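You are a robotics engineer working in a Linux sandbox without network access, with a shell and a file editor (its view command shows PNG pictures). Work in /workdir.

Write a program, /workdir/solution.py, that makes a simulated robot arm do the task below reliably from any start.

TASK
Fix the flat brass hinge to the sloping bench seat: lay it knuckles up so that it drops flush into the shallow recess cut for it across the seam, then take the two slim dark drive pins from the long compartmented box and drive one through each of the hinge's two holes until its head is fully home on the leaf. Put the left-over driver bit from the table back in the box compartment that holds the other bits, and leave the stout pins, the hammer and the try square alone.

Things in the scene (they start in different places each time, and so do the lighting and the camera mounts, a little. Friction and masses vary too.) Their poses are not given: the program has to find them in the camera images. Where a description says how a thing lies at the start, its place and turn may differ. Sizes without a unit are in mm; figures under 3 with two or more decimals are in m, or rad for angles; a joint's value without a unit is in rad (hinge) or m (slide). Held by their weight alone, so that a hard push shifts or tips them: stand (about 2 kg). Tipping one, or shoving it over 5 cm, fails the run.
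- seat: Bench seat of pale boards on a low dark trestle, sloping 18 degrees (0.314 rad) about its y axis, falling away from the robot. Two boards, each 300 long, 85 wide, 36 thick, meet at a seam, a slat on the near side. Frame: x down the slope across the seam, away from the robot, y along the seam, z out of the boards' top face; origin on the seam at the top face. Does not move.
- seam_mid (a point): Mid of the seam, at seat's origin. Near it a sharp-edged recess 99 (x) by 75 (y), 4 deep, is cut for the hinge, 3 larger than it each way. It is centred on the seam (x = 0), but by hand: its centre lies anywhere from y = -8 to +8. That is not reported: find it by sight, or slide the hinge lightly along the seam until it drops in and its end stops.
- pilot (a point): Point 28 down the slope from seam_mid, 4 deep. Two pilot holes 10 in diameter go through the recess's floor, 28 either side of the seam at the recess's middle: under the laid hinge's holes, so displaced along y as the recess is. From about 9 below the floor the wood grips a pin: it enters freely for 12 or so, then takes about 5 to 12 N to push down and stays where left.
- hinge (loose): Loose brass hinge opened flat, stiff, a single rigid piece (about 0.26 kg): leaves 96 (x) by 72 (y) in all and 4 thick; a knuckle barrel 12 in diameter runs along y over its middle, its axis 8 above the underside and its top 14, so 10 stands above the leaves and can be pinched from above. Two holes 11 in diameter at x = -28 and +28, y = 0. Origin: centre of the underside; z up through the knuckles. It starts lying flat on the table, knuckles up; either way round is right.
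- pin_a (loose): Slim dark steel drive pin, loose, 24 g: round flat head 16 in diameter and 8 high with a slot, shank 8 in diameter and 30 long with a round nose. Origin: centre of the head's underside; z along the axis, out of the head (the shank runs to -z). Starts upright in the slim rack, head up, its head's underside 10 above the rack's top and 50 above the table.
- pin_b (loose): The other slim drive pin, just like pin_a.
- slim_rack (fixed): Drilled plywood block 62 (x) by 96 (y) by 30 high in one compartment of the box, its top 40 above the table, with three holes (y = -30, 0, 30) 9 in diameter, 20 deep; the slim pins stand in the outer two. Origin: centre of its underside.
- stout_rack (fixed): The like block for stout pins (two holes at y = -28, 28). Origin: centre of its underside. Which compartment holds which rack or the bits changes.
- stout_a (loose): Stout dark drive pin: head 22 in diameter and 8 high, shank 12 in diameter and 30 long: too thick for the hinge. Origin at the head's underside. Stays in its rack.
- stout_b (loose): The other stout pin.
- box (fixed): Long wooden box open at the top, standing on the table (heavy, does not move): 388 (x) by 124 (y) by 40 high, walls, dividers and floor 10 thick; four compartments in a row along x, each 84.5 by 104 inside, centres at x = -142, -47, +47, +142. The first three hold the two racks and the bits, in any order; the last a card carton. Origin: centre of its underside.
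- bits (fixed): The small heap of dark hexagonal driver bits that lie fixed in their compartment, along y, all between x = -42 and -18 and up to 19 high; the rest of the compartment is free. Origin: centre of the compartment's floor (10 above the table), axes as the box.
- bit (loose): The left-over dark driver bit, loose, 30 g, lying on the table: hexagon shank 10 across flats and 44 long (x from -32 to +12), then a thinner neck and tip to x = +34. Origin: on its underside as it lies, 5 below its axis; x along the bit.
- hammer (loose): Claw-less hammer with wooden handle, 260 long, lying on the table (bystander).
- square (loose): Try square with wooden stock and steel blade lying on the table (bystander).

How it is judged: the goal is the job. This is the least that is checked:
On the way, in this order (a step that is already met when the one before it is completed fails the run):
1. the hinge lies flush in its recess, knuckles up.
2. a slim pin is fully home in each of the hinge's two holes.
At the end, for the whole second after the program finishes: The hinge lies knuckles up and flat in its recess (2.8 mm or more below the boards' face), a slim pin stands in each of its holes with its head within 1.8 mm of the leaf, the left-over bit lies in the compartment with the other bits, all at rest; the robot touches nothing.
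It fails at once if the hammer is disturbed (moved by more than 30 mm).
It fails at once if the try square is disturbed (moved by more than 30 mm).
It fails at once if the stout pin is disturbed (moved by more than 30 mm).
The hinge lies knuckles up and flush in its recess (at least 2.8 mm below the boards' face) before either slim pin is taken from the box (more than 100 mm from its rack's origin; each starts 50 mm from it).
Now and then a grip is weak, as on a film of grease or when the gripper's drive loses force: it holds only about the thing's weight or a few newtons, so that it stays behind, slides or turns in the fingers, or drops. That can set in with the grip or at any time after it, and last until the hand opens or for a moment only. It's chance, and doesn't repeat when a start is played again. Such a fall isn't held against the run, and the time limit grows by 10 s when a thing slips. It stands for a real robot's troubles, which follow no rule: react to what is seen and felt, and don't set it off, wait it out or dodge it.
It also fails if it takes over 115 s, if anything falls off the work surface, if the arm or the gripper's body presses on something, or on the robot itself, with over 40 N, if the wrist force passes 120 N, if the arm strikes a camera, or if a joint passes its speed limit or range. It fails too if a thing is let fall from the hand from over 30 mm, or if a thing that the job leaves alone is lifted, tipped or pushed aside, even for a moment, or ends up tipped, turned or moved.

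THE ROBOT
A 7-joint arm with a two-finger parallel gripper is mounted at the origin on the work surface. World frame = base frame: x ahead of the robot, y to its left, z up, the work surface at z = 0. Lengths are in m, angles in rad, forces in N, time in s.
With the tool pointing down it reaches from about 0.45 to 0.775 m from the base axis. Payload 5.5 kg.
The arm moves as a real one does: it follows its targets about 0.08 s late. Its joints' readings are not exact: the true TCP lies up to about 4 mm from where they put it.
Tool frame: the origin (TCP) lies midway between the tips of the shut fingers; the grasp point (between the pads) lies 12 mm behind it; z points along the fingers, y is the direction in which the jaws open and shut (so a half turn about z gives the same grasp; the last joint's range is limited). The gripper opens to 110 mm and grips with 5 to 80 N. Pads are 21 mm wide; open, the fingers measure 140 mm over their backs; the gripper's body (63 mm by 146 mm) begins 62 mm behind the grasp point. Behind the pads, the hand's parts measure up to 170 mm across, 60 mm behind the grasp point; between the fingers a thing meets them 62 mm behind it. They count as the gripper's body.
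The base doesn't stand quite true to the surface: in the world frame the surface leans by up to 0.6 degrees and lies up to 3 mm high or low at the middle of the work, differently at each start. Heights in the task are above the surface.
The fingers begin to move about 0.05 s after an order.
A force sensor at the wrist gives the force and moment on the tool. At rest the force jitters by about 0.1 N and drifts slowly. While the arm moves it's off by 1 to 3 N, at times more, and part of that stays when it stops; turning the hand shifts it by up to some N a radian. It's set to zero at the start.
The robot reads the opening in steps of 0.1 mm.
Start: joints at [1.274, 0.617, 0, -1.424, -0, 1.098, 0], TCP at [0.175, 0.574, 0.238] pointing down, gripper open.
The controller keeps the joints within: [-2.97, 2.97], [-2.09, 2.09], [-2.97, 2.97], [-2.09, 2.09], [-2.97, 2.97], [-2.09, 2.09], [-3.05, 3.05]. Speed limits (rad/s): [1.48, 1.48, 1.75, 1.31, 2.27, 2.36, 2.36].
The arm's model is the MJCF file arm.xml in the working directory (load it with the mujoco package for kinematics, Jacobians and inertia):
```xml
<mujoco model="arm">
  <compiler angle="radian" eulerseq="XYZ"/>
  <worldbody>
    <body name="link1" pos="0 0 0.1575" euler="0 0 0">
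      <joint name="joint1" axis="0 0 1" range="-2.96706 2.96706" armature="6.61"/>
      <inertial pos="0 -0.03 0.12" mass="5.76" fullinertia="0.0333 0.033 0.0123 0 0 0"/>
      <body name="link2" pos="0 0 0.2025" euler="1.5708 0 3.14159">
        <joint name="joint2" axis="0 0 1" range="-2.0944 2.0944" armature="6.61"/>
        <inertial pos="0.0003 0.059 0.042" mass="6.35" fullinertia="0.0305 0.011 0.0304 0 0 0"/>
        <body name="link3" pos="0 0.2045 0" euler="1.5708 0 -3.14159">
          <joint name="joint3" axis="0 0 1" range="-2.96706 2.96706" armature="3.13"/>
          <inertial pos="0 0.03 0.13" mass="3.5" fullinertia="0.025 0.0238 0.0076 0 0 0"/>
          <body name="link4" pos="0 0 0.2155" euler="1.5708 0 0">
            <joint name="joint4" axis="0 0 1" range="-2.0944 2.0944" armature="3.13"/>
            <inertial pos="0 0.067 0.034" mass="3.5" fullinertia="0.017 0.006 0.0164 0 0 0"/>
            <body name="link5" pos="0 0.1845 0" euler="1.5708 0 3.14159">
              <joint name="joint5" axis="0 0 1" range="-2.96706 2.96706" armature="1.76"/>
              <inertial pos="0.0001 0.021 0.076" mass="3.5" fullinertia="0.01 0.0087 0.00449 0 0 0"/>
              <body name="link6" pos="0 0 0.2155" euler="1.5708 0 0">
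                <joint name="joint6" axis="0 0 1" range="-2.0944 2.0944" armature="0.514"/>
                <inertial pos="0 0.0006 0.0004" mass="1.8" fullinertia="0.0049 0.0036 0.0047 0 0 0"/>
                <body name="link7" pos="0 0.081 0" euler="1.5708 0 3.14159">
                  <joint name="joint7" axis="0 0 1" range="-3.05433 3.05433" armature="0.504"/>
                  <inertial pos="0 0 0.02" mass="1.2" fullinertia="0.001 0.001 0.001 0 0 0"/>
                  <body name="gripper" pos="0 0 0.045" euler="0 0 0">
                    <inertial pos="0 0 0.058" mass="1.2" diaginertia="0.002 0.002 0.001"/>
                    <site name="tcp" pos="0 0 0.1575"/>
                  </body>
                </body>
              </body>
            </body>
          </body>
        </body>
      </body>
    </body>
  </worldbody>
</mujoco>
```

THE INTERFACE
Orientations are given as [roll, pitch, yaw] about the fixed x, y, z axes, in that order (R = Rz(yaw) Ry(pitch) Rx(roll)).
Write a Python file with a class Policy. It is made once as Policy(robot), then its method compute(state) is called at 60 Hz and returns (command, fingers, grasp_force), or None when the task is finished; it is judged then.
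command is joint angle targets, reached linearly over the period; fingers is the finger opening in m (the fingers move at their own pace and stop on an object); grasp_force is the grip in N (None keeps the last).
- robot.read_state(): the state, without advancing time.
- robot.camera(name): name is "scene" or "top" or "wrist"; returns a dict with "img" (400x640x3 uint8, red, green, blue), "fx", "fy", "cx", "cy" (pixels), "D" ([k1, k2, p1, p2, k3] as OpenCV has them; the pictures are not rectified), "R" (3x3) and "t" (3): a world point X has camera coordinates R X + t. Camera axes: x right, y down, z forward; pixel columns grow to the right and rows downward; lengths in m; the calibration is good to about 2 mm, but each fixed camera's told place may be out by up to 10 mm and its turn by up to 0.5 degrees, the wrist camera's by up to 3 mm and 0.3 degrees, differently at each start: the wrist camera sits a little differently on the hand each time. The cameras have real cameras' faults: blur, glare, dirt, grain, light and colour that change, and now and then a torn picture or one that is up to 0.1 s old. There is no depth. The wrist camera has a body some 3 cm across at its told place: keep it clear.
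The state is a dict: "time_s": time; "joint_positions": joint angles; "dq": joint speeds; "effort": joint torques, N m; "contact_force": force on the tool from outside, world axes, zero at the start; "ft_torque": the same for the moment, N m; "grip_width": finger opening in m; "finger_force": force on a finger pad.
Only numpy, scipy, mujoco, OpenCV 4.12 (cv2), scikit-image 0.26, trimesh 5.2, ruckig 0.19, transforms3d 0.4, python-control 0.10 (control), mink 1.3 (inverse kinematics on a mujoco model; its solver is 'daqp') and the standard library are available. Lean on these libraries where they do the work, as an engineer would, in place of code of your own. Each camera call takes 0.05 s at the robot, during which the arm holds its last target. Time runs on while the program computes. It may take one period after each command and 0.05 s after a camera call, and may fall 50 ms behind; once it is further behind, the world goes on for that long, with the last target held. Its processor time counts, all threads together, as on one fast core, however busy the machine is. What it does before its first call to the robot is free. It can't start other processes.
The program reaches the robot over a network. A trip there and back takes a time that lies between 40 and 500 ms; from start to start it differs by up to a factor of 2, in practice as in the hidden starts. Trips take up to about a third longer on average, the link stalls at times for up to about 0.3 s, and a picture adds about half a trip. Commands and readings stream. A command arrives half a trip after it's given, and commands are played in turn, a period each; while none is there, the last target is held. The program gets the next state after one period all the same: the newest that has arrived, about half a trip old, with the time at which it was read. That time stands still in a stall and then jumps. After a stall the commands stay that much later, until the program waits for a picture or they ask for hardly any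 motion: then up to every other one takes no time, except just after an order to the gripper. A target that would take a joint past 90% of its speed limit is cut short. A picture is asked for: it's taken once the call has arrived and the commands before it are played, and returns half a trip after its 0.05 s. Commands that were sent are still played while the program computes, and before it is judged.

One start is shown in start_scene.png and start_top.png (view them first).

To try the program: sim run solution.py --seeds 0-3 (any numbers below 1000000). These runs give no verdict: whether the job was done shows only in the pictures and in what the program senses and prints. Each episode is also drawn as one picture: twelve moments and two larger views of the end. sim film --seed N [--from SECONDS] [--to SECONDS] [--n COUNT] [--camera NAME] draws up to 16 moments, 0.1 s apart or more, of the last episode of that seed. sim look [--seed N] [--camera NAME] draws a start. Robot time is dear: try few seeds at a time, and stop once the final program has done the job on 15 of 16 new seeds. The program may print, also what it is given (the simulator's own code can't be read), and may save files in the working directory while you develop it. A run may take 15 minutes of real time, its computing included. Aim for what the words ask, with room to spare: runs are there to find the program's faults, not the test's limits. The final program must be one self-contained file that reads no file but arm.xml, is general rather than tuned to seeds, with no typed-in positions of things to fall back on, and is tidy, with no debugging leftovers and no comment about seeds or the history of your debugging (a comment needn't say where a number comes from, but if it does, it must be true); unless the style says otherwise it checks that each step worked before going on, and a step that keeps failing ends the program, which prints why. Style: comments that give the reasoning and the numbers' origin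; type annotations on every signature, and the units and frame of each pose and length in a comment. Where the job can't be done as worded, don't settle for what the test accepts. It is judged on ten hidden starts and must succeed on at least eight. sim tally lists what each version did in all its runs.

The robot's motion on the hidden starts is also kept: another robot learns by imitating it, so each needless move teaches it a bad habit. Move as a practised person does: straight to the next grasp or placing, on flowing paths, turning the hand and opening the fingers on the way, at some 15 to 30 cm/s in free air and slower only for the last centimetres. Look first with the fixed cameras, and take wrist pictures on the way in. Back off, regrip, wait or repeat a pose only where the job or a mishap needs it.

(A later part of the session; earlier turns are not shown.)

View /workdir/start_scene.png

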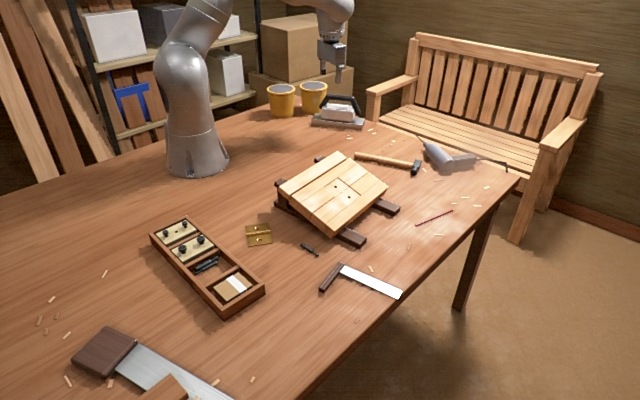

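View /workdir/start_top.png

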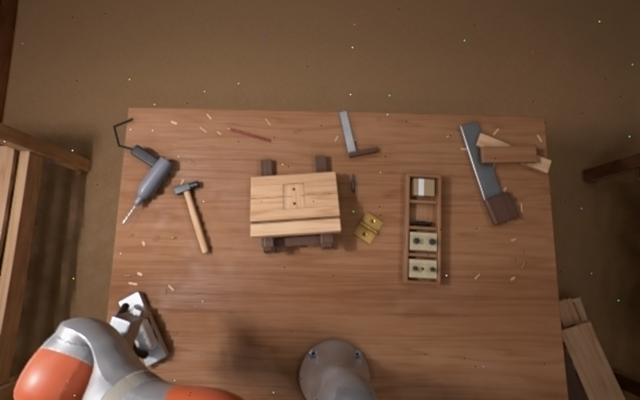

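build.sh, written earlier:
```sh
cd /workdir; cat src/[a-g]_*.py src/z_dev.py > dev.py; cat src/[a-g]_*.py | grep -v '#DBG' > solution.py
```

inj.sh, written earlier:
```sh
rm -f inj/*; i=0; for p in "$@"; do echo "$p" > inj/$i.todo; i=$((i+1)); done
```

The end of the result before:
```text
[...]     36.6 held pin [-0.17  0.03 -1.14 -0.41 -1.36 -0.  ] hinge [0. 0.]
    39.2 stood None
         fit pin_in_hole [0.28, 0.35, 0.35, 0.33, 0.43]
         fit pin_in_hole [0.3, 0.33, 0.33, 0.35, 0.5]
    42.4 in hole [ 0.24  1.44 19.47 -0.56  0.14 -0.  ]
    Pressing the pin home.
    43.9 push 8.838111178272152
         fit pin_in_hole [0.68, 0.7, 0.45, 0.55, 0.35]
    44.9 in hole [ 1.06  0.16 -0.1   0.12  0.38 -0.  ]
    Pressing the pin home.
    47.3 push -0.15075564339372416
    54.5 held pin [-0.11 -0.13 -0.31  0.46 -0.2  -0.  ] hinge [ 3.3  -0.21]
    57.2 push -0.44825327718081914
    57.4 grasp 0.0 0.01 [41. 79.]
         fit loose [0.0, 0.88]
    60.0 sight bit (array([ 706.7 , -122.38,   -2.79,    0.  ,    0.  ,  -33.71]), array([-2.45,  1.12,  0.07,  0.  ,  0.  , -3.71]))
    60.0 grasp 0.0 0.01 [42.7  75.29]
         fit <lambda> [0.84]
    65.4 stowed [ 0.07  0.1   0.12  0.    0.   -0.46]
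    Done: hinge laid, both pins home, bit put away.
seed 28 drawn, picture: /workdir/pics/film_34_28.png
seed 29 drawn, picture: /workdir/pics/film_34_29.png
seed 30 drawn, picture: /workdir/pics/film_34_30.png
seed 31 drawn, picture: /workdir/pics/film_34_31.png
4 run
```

```bash
cd /workdir && wc -l src/* && cat src/g_job.py
```

```bash
cd /workdir && cat src/a_head.py src/e_arm.py src/f_hand.py
```

```bash
cd /workdir && cat src/b_view.py src/c_top.py; cat build.sh inj.sh
```

```bash
cd /workdir && cat src/d_fit.py src/z_dev.py
```

```text
   63 src/a_head.py
   94 src/b_view.py
  110 src/c_top.py
  365 src/d_fit.py
  100 src/e_arm.py
  192 src/f_hand.py
  521 src/g_job.py
   28 src/probe2.py
   38 src/z_dev.py
 1511 total
def above(tcp: Array, height: float) -> Array:
    """A TCP pose (world) drawn back along the tool by `height` (m)."""
    return tcp @ pose((0, 0, -height))


def apart(point: Array, frame: Array) -> float:
    """Distance (m) of a world point (m) from the z axis of `frame` (world pose)."""
    return float(np.linalg.norm(apply(inverse(frame), point)[:2]))


@dataclass
class Grasp:
    """A way to take hold of a thing."""
    hold: Array  # the TCP's pose in the thing's frame (m)
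    width: float  # m, the thing between the pads
    opening: float  # m, the fingers on the way in
    grip: float  # N
    cost: float = 0.0  # how much worse than the plain grasp it is, in radians of needless turning


def pinches(place: Sequence[float], turn: float, width: float, opening: float, grip: float,
            cost: float = 0.0) -> list[Grasp]:
    """Grasps from above with the pads' lowest corner level with `place` (m, the thing's frame) and the
    tool's x at `turn` (rad) or opposite; upright, or leaning in the pads' plane to pass an obstacle."""
    return [Grasp(pose(np.add(place, (0, 0, 10.5 * MM * abs(np.sin(lean)))), turn + flip, lean) @ DOWN,
                  width, opening, grip, cost + 4 * abs(lean))
            for flip in (0, np.pi) for lean in np.radians([0, -8, 8, -16, 16, -24, 24])]


def slanted_pin_grasp(slant: float, flip: bool) -> Grasp:
    """A fallen pin's head taken with the tool `slant` (rad) off the pin's axis, so that one slant gets
    it off the table and the opposite one stands it in the hole. The head, its middle 8.5 mm above
    the table, sits 4 mm up the pads and so far towards their lower corner that this clears by 1.5 mm."""
    lean = np.pi / 2 - 0.15 - slant  # rad from the vertical
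    aside = max(0.0, 10.5 - (7 - 4 * np.cos(lean)) / np.sin(lean)) * MM
    hold = pose((0, 0, 4 * MM), pitch=-slant) @ pose((-aside, 0, -4 * MM), 0.0 if flip else np.pi) @ DOWN
    return Grasp(hold, 16 * MM, 26 * MM, 50.0, 2 * slant + flip)


GRASPS = {
    # The knuckles are pinched with the finger tips 1.4 mm above the leaves, 2.6 below the barrel's axis.
    "hinge": pinches((0, 0, 5.4 * MM), np.pi / 2, 12 * MM, 26 * MM, 60.0),
    # The bit is taken across its shank, or end to end where the seat leaves the hand no room for that.
    "bit": (pinches((-4 * MM, 0, 2 * MM), 0.0, 10 * MM, 24 * MM, 40.0)
            + pinches((MM, 0, 1.5 * MM), np.pi / 2, 66 * MM, 78 * MM, 30.0, 2.5)),
    # A fallen pin likewise, in the frame under it; these only serve to sight it or to shift it.
    "pin": (pinches((15 * MM, 0, 2 * MM), 0.0, 16 * MM, 26 * MM, 45.0)
            + pinches((0, 0, 1.5 * MM), np.pi / 2, 38 * MM, 50 * MM, 30.0, 2.5)),
}
# With the camera on the other side (flip), more than 45 degrees would bring it down on the seat.
SLANTED_GRASPS = [slanted_pin_grasp(np.radians(slant), flip)
                  for slant, flip in ((45, False), (55, False), (65, False), (45, True))]
# A standing pin is held by the top 5.7 mm of its head, so that it can be driven home without a regrip.
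PIN_GRASP = Grasp(pose((0, 0, 2.3 * MM), np.pi) @ DOWN, 16 * MM, 28 * MM, 45.0)
HOME_FORCE = 15.0  # N: more than the 12 that the wood's grip takes, so only a solid stop gives it
ATTEMPTS = 4


class Policy:
    """The job, step by step. Poses are in the world frame and lengths in m unless it says otherwise."""

    def __init__(self, robot: Any) -> None:
        self.survey, self.close_up, self.arm = Survey(), CloseUp(), Arm()
        self.hand = Hand(robot, self.arm)
        self.layout = self.bench = None  # set by find_layout
        self.recess = np.eye(4)  # its centre on the boards' face; set by find_recess
        self.stock: list[Array] = []  # the slim pins known to stand in their rack
        self.script = self.job()

    def compute(self, state: dict) -> Optional[Command]:
        """The next command, or None when the job is done or has to be given up."""
        self.hand.sense(state)
        try:
            return next(self.script, None)
        except Failure as why:
            print(f"Giving up: {why}.")
            return None

    def job(self) -> Script:
        """Hinge, both pins, bit."""
        self.find_layout()
        yield from self.find_recess()
        yield from self.fit_hinge()
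        # The lower hole first: its pin then is not behind the second one when that is sighted.
        for hole_x in (28 * MM, -28 * MM):
            yield from self.fit_pin(self.recess @ pose((hole_x, 0, 0)))
        yield from self.stow_bit()
        print("Done: hinge laid, both pins home, bit put away.")

    # ---- getting about

    def backed_off(self, tcp: Array, least: float, slack: float = 0.0) -> Array:
        """`tcp` drawn back by `least`, or further until it is no more than `slack` below travelling height."""
        while above(tcp, least)[2, 3] < self.bench.floor(above(tcp, least)[:3, 3]) - slack and least < 0.3:
            least += 0.01
        return above(tcp, least)

    def route(self, goal: Array, rise: float = 0.0, drop: float = 0.0) -> list[Leg]:
        """Legs to the TCP pose `goal` over the seat and box, leaving straight back along the tool for
        at least `rise` and arriving straight along it for at least `drop`."""
        start = self.hand.target
        first, last = self.backed_off(start, rise), self.backed_off(goal, drop)
        if apart(start[:3, 3], goal) < 0.02 and not rise and np.allclose(start[:3, 2], goal[:3, 2], atol=0.1):
            return [(goal, CRUISE)]  # already in line with it
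        line = np.linspace(Arm.coordinates(first), Arm.coordinates(last), 21)[1:-1]
        lack = np.maximum([self.bench.floor(node[:3]) - node[2] for node in line], 0)
        corners = [first, last, goal]
        if lack.max() > 0:
            top = line[round(np.average(np.arange(len(line)), weights=lack ** 2))]
            corners.insert(1, shifted(Arm.tcp_at(top), (0, 0, 1.3 * lack.max())))
        # A gentle start keeps the way out straight for the 20 mm that a pin stands in its rack.
        legs = [(above(start, 0.02), 0.11)] if rise else []
        for previous, corner in zip([start, *corners], corners):
            if not np.allclose(corner, previous, atol=1e-4):
                legs.append((corner, CRUISE))
        return legs

    def best_grasp(self, thing: Array, grasps: Sequence[Grasp], heading: float) -> tuple[Optional[Grasp], float]:
        """The plainest grasp of `thing` that is within reach (None if none is), keeps the hand 10 mm
        clear and the camera's view free, and has the tool's x near to `heading` (rad); and its clearance."""
        obstacles = np.vstack([self.bench.obstacles(), *(apply(pin, arc((0, 0, 8), 8)[:, :3]) for pin in self.stock)])

        def cost(grasp: Grasp) -> float:
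            """In radians of needless turning, or what is as bad."""
            tcp = thing @ grasp.hold
            room, view = Bench.gaps(obstacles, tcp, grasp.opening)
            turning = abs(Arm.coordinates(tcp)[5] - heading)
            return grasp.cost + 0.5 * turning + max(0.0, 10 - room / MM) + 0.1 * max(0.0, -view / MM)

        for grasp in sorted(grasps, key=cost):
            tcp = thing @ grasp.hold
            if all(self.arm.reaches(goal, self.hand.q) for goal in (tcp, above(tcp, 0.05))):
                log("grasp", round(grasp.cost, 2), grasp.width, np.array(Bench.gaps(obstacles, tcp, grasp.opening)) * 1000) #DBG
                return grasp, Bench.gaps(obstacles, tcp, grasp.opening)[0]
        return None, -np.inf

    def choose(self, name: str, thing: Array, heading: float) -> Grasp:
        """The best grasp of a loose thing; gives up if the hand cannot get at it."""
        grasp, room = self.best_grasp(thing, GRASPS[name], heading)
        if grasp is None or room < -1 * MM:
            raise Failure(f"the {name} lies where the hand cannot get at it")
        return grasp

    def take(self, thing: Array, grasp: Grasp, lead: Sequence[Leg] = (), wary: bool = False) -> Script:
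        """Comes down on `thing`, after the `lead` legs if there are any, and grips it. If `wary`, as
        after a fall, it feels its way over the last centimetre."""
        hand, tcp = self.hand, thing @ grasp.hold
        hand.opening = grasp.opening
        # The hand is in line with the thing by half way down.
        lead = lead or [(above(tcp, max(0.03, 0.55 * np.linalg.norm((hand.target - tcp)[:3, 3]))), 0.2)]
        if wary:
            yield from hand.feel([*lead, (above(tcp, 0.012), CAREFUL), (tcp, 0.015)], 12.0, -tcp[:3, 2])
        else:
            yield from hand.move([*lead, (above(tcp, 0.018), 0.2), (tcp, CAREFUL)], 0.04)
        yield from hand.close(grasp.grip, grasp.width)

    # ---- looking

    def find_layout(self) -> None:
        """Looks with the fixed cameras while the arm is still out of their way."""
        for _ in range(ATTEMPTS):
            layout = self.survey.layout(*(View(self.hand.robot.camera(name)) for name in ("top", "scene")))
            if layout is not None:
                self.layout, self.bench = layout, Bench(layout)
                return
        raise Failure("the top camera does not show the seat, the box and the hinge")

    def find_recess(self) -> Script:
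        """On the way to the hinge, sights the empty recess with the hand turned as it will lay it, so
        that the errors of arm and camera cancel. The pads, dark against the pale boards, show how the
        camera sits on the hand."""
        hand, seat = self.hand, self.layout.seat
        hand.opening = 84 * MM
        yield from hand.move(self.route(seat @ pose((0, 0, 0.075), np.pi / 2) @ DOWN))
        for attempt in range(ATTEMPTS):
            view = yield from hand.look()
            pads, support = self.close_up.pads(view)
            error = -apply(inverse(view.tcp), pads[:3, 3])
            recess = self.close_up.recess(WristView(view.shot, view.tcp, view.opening, error), seat)
            if recess is not None and support > 0.8 - 0.08 * attempt:
                log("mount", error * 1000, round(support, 2), "recess", recess[:3, 3] * 1000) #DBG
                hand.mount_error, self.recess = error, recess
                self.bench.marks.append(recess[:3, 3] - (0, 0, SEAT_HEIGHT))
                return
        raise Failure("the wrist camera does not show the finger pads and the pilot holes")

    def sight(self, name: str, guess: Array, heading: float, fallen: bool, rise: float = 0.0) -> Script:
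        """Goes to where the way down to a loose thing begins and returns its pose, or None."""
        def finder(view: WristView) -> Optional[Array]:
            """The thing in one picture."""
            found = self.close_up.loose(view, name, guess, *((0.025, 3.0) if fallen else (0.045, 0.0)))
            if name != "hinge" or not fallen:
                return found
            if found is None:
                return self.close_up.leaning_hinge(view, guess)
            if apart(found[:3, 3], self.recess) < 6 * MM:  # the recess's edges may have passed for its own
                laid = self.close_up.laid_hinge(view, self.recess, False)
                return found if laid is None else laid
            return found

        grasp, _ = self.best_grasp(guess, GRASPS[name], heading)
        if grasp is None:  # too far out to be taken from above, but it can be seen from nearer in
            bearing = np.arctan2(guess[1, 3], guess[0, 3])
            hover = pose(yaw=bearing) @ pose((np.clip(np.hypot(*guess[:2, 3]) - 0.06, 0.45, 0.75), 0, 0.1), np.pi) @ DOWN
        else:
            hover, self.hand.opening = above(guess @ grasp.hold, 0.09), grasp.opening
        yield from self.hand.move(self.route(self.backed_off(hover, 0.0, 0.03), rise))
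        found = yield from self.hand.find(finder)
        log("sight", name, None if found is None else (vec(found), vec(inverse(guess) @ found))) #DBG
        return found

    def recover(self, name: str, near: Array, heading: float) -> Script:
        """Returns the pose of a thing that fell near a world point. Looks from high up, first there and
        then further out and further in; goes closer at once to a clear find, afterwards to doubtful ones."""
        hand, doubtful = self.hand, []
        hand.opening = 0.0  # shut fingers hide the least
        others = []
        if name == "pin":  # the pin that still stands in the rack and the bit look too much like it
            others = self.stock + [self.layout.bits[0] @ pose((x, 0, 0)) for x in (-0.02, 0.02)]
        bearing = np.arctan2(near[1], near[0])
        for step in (-0.02, 0.15, -0.19):
            radius = np.clip(np.hypot(near[0], near[1]) + step, 0.42, 0.72)
            yield from hand.move(self.route(pose(yaw=bearing) @ pose((radius, 0, 0.23), np.pi) @ DOWN))
            finds = self.close_up.fallen((yield from hand.look()), name, self.bench.surfaces(near), others)
            if finds and finds[0][1] > 0.7:
                guess, _ = finds.pop(0)
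                if name == "bit" and self.in_tray(guess):
                    return guess
                found = yield from self.sight(name, guess, heading, True)
                if found is not None:
                    return found
            doubtful += [find for find in finds if find[1] > 0.3]
        for guess, _ in sorted(doubtful, key=lambda find: -find[1])[:3]:
            found = yield from self.sight(name, guess, heading, True)
            if found is not None:
                return found
        raise Failure(f"the {name} is nowhere to be seen")

    def retrieve(self, name: str, taken_from: Array, lost_at: Array, heading: float) -> Script:
        """Returns the pose of a loose thing that slipped at a world point; it may just have stayed behind."""
        found = None
        if apart(lost_at, taken_from) < 0.05:
            found = yield from self.sight(name, taken_from, heading, True)
        return found if found is not None else (yield from self.recover(name, lost_at, heading))

    # ---- the hinge

    def fit_hinge(self) -> Script:
        """Lays the hinge in the recess."""
        heading = Arm.coordinates(self.recess @ pose(yaw=np.pi / 2) @ DOWN)[5]
        guess = self.bench.at_height(self.layout.hinge, 0.0)
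        hinge = yield from self.sight("hinge", guess, heading, False)
        if hinge is None:
            hinge = yield from self.recover("hinge", guess[:3, 3], heading)
        # Now that the top camera's error is known, the rest of what it saw can be put right.
        self.bench.marks.append(hinge[:3, 3].copy())
        self.layout.correct((hinge - self.layout.hinge)[:3, 3])
        along = apply(inverse(self.recess), self.layout.seat[:3, 3])[1]
        self.layout.seat = self.recess @ pose((0, np.clip(along, -8 * MM, 8 * MM), 0))

        for attempt in range(ATTEMPTS):
            grasp = self.choose("hinge", hinge, heading)
< truncated lines 273-280 >
...   hinge = yield from self.retrieve("hinge", hinge, slip.where, heading)
            if self.flush(hinge):  # it has dropped in by itself
                return
        raise Failure("the hinge will not go into its recess")

    def flush(self, hinge: Array) -> bool:
        """Whether the hinge lies within the recess with no corner more than 2 mm off its floor.
        Caught on the rim, a corner is 4 mm up."""
        corners = apply(inverse(self.recess) @ hinge, [(x, y, 0) for x in (-0.048, 0.048) for y in (-0.036, 0.036)])
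        log("flush", vec(inverse(self.recess) @ hinge), corners[:, 2].max() * 1000 + 4) #DBG
        return bool((np.abs(corners[:, :2]) < (0.052, 0.04)).all() and corners[:, 2].max() < -2 * MM)

    def lay_hinge(self, grasp: Grasp) -> Script:
        """Carries the hinge over, lowers it and lets go. Returns whether it was both felt to reach the
        floor and seen to lie flush."""
        hand, up = self.hand, self.recess[:3, 2]
        laid = self.recess @ pose((0, 0, -4 * MM), np.pi / 2 - np.copysign(np.pi / 2, yaw_of(grasp.hold)))
        hover = shifted(laid @ grasp.hold, 0.03 * up)
        if apart(hand.target[:3, 3], laid) < 0.02:  # only being laid again
            yield from hand.move([(hover, CAREFUL)])
        else:
            yield from hand.move(self.route(hover, 0.04, 0.015))
        expected = hover @ inverse(grasp.hold)
        held = yield from hand.find(lambda view: self.close_up.hinge_at_hand(view, expected))
        log("held hinge", None if held is None else vec(inverse(expected) @ held)) #DBG
        tcp = laid @ inverse(expected if held is None else held) @ hover
        met = yield from hand.feel([(shifted(tcp, 0.014 * up), CAREFUL), (shifted(tcp, 0.006 * up), CAREFUL),
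                                    (shifted(tcp, -0.3 * MM * up), 0.012)], 7.0, up)
        log("met", None if met is None else (met - tcp)[:3, 3] @ up * 1000) #DBG
        bottomed = held is not None and (met is None or (met - tcp)[:3, 3] @ up < 1.5 * MM)
        yield from hand.release(grasp.opening)
        hinge = yield from hand.find(lambda view: self.close_up.laid_hinge(view, self.recess, True))
        return bottomed and hinge is not None and self.flush(hinge)

    # ---- the pins

    def fit_pin(self, home: Array) -> Script:
        """Takes a slim pin and drives it in until it has the pose `home`."""
        hand = self.hand
        hand.opening = PIN_GRASP.opening
        if not self.stock:
            yield from self.find_rack()
            lead = []
        else:
            lead = self.route(above(self.stock[0] @ PIN_GRASP.hold, 0.06), 0.03)
        pin, grasp = self.stock.pop(0), PIN_GRASP
        for _ in range(ATTEMPTS):
            try:
                yield from self.take(pin, grasp, lead, wary=grasp is not PIN_GRASP)
                if (yield from self.drive_pin(home, grasp)):
                    return
                where = home[:3, 3]
            except Slipped as slip:
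                where = slip.where
            if apart(where, home) < 0.03 and (yield from self.press_pin(home)):
                return
            pin, grasp = yield from self.regain_pin(pin, grasp, where)
            lead = [] if grasp is PIN_GRASP else self.route(above(pin @ grasp.hold, 0.04))
        raise Failure("a pin keeps getting away")

    def find_rack(self) -> Script:
        """Sights the slim pins on the way in to the first of them."""
        layout = self.layout
        for _ in layout.racks:
            guess = self.bench.at_height(layout.racks[0], 0.04)
            yield from self.hand.move(self.route(above(guess @ RACK_PINS[0] @ PIN_GRASP.hold, 0.065), 0.03))
            rack = yield from self.hand.find(lambda view: self.close_up.full_rack(view, guess))
            if rack is not None:
                self.bench.marks.append(rack[:3, 3] - (0, 0, 0.04))
                log("rack", vec(inverse(guess) @ rack), np.array(self.bench.marks)[:, 2] * 1000) #DBG
                self.stock = [rack @ pin for pin in RACK_PINS]
                layout.fix_box(rack)
                return
            layout.racks.reverse()
        raise Failure("neither rack shows two slim pins")

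    def regain_pin(self, pin: Array, grasp: Grasp, where: Array) -> Script:
        """Returns the pose of the pin that was taken at `pin` with `grasp` and lost at a world point,
        and how to take it now."""
        hand = self.hand
        heading = Arm.coordinates(hand.target)[5]
        if grasp is not PIN_GRASP:
            under = yield from self.retrieve("pin", pin @ inverse(LYING_PIN), where, heading)
        else:
            if apart(where, pin) < 0.1:  # the loss shows late: it may well have dropped back into its hole
                hand.opening = grasp.opening
                yield from hand.move(self.route(above(pin @ grasp.hold, 0.065)))
                standing = yield from hand.find(lambda view: self.close_up.standing_pin(view, pin))
                if standing is not None:
                    return standing, grasp
            under = yield from self.recover("pin", where, heading)
        for _ in range(ATTEMPTS):
            heading = Arm.coordinates(hand.target)[5]
            grasp, room = self.best_grasp(under @ LYING_PIN, SLANTED_GRASPS, heading)
            if grasp is not None and room > 3 * MM:
                return under @ LYING_PIN, grasp
            under = yield from self.shift_pin(under, heading)
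        raise Failure("the fallen pin cannot be taken at a slant")

    def shift_pin(self, under: Array, heading: float) -> Script:
        """Lays a pin that fell in an awkward place out in the open. Returns the new frame under it."""
        hand, grasp, spot = self.hand, self.choose("pin", under, heading), self.bench.clearing()
        # Nose outwards suits the slanting hand best; turn it less if this grasp cannot reach that far round.
        turns = [spot @ pose(yaw=turn) for turn in np.radians([0, 45, -45, 90, -90])]
        spot = next((turned for turned in turns if self.arm.reaches(turned @ grasp.hold, hand.q)), spot)
        tcp = shifted(spot @ grasp.hold, (0, 0, 1.5 * MM))
        try:
            yield from self.take(under, grasp, wary=True)
            yield from hand.move([*self.route(above(tcp, 0.03), 0.04, 0.02), (tcp, CAREFUL)])
        except Slipped as slip:
            return (yield from self.retrieve("pin", under, slip.where, heading))
        yield from hand.release(grasp.opening)
        return (yield from self.retrieve("pin", spot, spot[:3, 3], Arm.coordinates(tcp)[5]))

    def push(self, tcp: Array, up: Array, start: float, speed: float) -> Script:
        """Pushes down the world direction `up` to where a stop is due at `tcp`: briskly to `start`
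        short of it, then at `speed` (m/s), then slowly, and at most 3 mm beyond. Returns how far
        short of `tcp` it met a solid stop, or None."""
        def at(height: float) -> Array:
            """`tcp` raised by `height`."""
            return shifted(tcp, height * up)

        # The stop is felt some 0.35 s late and the arm yields 1 mm to 10 or 20 N, so the closing
        # 4 mm/s add up to 30 N.
        met = yield from self.hand.feel([(at(start + 0.008), CAREFUL), (at(start), CAREFUL), (at(3 * MM), speed),
                                         (at(0), 0.009), (at(-3 * MM), 0.004)], HOME_FORCE, up)
        log("push", None if met is None else (met - tcp)[:3, 3] @ up * 1000) #DBG
        return None if met is None else float((met - tcp)[:3, 3] @ up)

    def drive_pin(self, home: Array, grasp: Grasp) -> Script:
        """Carries the held pin over, pushes it in and lets go. Returns whether it is surely home."""
        hand, up = self.hand, home[:3, 2]
        # The pin is round, so a slanting hand may come from whichever side it can reach.
        for turn in np.radians([0, 30, -30, 60, -60, 90, -90]):
            seated = home @ pose(yaw=turn)
            hover = shifted(seated @ grasp.hold, 0.055 * up)
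            if grasp is PIN_GRASP or all(self.arm.reaches(t, hand.q) for t in (hover, seated @ grasp.hold)):
                break
        yield from hand.move(self.route(hover, 0.06, 0.015))
        expected = hover @ inverse(grasp.hold)
        for _ in range(ATTEMPTS):
            view = yield from hand.look()
            pin = self.close_up.held_pin(view, expected, grasp is PIN_GRASP)
            if pin is None:
                pin = yield from hand.find(lambda again: self.close_up.held_pin(again, expected, grasp is PIN_GRASP), 1)
            hold = inverse(expected if pin is None else pin) @ hover
            # Aim at the pilot hole. The hinge has 1.5 mm of play; if it seems clearly further out,
            # the rest is the arm's error in this posture.
            laid = self.recess @ pose((0, 0, -4 * MM))
            hinge = self.close_up.laid_hinge(view, self.recess, True)
            offset = np.zeros(2) if hinge is None else apply(inverse(laid), hinge[:3, 3])[:2]
            log("held pin", None if pin is None else vec(inverse(expected) @ pin), "hinge", offset * 1000) #DBG
            tcp = shifted(seated, laid[:3, :2] @ (offset - np.clip(offset, -2 * MM, 2 * MM))) @ hold
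            # Height of the finger tips' lowest corner above the head's underside.
            tips = apply(hold, [(x, y, 0) for x in (-10.5 * MM, 10.5 * MM) for y in (-0.023, 0.023)])[:, 2].min()
            if tips > 0 and pin is not None:
                short = yield from self.push(tcp, up, 0.033, 0.025)
            else:  # held aslant or unseen: it goes in only as far as the tips clear the leaf or knuckles
                stood = shifted(tcp, ((2.5 if abs(turn) < 0.6 else 9) * MM - min(tips, 0)) * up)
                met = yield from hand.feel([(shifted(tcp, 0.042 * up), CAREFUL), (shifted(tcp, 0.035 * up), CAREFUL),
                                            (stood, 0.01)], HOME_FORCE, up)
                short = None if met is None else (met - tcp)[:3, 3] @ up
                log("stood", short) #DBG
            if short is None or short < 0.02:  # the nose is well into the pilot hole
                yield from hand.release(grasp.width + 8 * MM)
                # A stop with the tips down on the leaf means that the pin slid up between them.
                return tips > 0 and short is not None and 0.6 * MM - tips < short < 1.2 * MM
            print("The pin has missed the hole; sighting it again.")
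            yield from hand.move([(hover, CAREFUL)])
        raise Failure("a pin will not enter its hole")

    def press_pin(self, home: Array) -> Script:
        """Presses a pin that stands proud home with the shut finger tips, which need no friction.
        Returns False if no pin stands in the hole."""
        hand, up = self.hand, home[:3, 2]
        tcp = home @ pose((0, 0, 8 * MM), np.pi) @ DOWN  # on the head, once that is home
        hand.opening = PIN_GRASP.opening
        hover = above(tcp, 0.04)
        for _ in range(ATTEMPTS):
            back = [(above(hand.target, 0.03), 0.15)] if apply(inverse(home), hand.target[:3, 3])[2] < 0.03 else []
            yield from hand.move([*back, (hover, 0.2)])
            pin = yield from hand.find(lambda view: self.close_up.pin_in_hole(view, home))
            log("in hole", None if pin is None else vec(inverse(home) @ pin)) #DBG
            if pin is None:
                return False
            print("Pressing the pin home.")
            hand.opening = 0.0
            short = yield from self.push(tcp, up, 0.02, 0.018)
            if short is not None and short < 1.5 * MM:
                return True
            hand.opening = PIN_GRASP.opening
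        raise Failure("a pin will not go fully home")

    # ---- the bit

    def in_tray(self, bit: Array) -> bool:
        """Whether a bit with this pose lies in the bits' compartment."""
        x, y, z = apply(inverse(self.layout.tray), bit[:3, 3])
        return bool(abs(x) < 0.042 and abs(y) < 0.052 and z < -0.01)

    def stow_bit(self) -> Script:
        """Puts the loose bit beside the others."""
        for guess in self.layout.bits:
            bit = yield from self.sight("bit", self.bench.at_height(guess, 0.0), np.pi, False, 0.03)
            if bit is not None:
                break
        else:
            bit = yield from self.recover("bit", self.layout.bits[0][:3, 3], np.pi)
        for attempt in range(ATTEMPTS):
            heading = Arm.coordinates(self.hand.target)[5]
            grasp = self.choose("bit", bit, heading)
            try:
                yield from self.take(bit, grasp, wary=attempt > 0)
                if (yield from self.lay_bit(grasp)):
                    return
                bit = yield from self.recover("bit", self.layout.tray[:3, 3], heading)
            except Slipped as slip:
                bit = yield from self.retrieve("bit", bit, slip.where, heading)
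            if self.in_tray(bit):
                return
        raise Failure("the bit keeps getting away")

    def lay_bit(self, grasp: Grasp) -> Script:
        """Lays the held bit along the middle of the compartment's free part, 1.5 mm off its floor, and
        draws the hand out. Returns whether it is then seen there."""
        hand, up = self.hand, np.array([0.0, 0.0, 1.0])
        floor = self.bench.at_height(self.layout.tray, 0.01)
        heading = Arm.coordinates(hand.target)[5]
        spots = sorted((floor @ pose((0.012, 0, 0), turn) @ pose((-MM, 0, 0)) for turn in (np.pi / 2, -np.pi / 2)),
                       key=lambda spot: abs(Arm.coordinates(spot @ grasp.hold)[5] - heading))
        spot = spots[0] if self.arm.reaches(shifted(spots[0] @ grasp.hold, 0.1 * up), hand.q) else spots[1]
        tcp = shifted(spot @ grasp.hold, 1.5 * MM * up)
        lead = self.route(shifted(tcp, 0.045 * up), 0.04, 0.04)
        if grasp.width < 0.02:
            yield from hand.move([*lead, (tcp, CAREFUL)])
        else:  # held end to end, the fingers have only 4 mm to spare on each side: feel past the rim
            yield from hand.move(lead)
            yield from hand.look()
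            for side in (0.0, 4 * MM, -4 * MM):
                tcp = shifted(spot @ pose((side, 0, 0)) @ grasp.hold, 1.5 * MM * up)
                legs = [(shifted(tcp, 0.032 * up), CAREFUL), (shifted(tcp, 0.02 * up), 0.012), (tcp, 0.04)]
                met = yield from hand.feel(legs, 10.0, up)
                if met is None or (met - tcp)[2, 3] < 0.015:
                    break
                yield from hand.move([(shifted(tcp, 0.04 * up), CAREFUL)])
            else:
                raise Failure("the fingers do not fit into the bits' compartment")
        yield from hand.release(grasp.width + 5 * MM)
        yield from hand.move([(shifted(tcp, 0.03 * up), 0.12), (shifted(tcp, 0.09 * up), 0.2)])
        bit = yield from hand.find(lambda view: accepted([self.close_up.refine(view, "bit", spot)], 0.45))
        log("stowed", None if bit is None else vec(inverse(spot) @ bit)) #DBG
        return bit is not None
```

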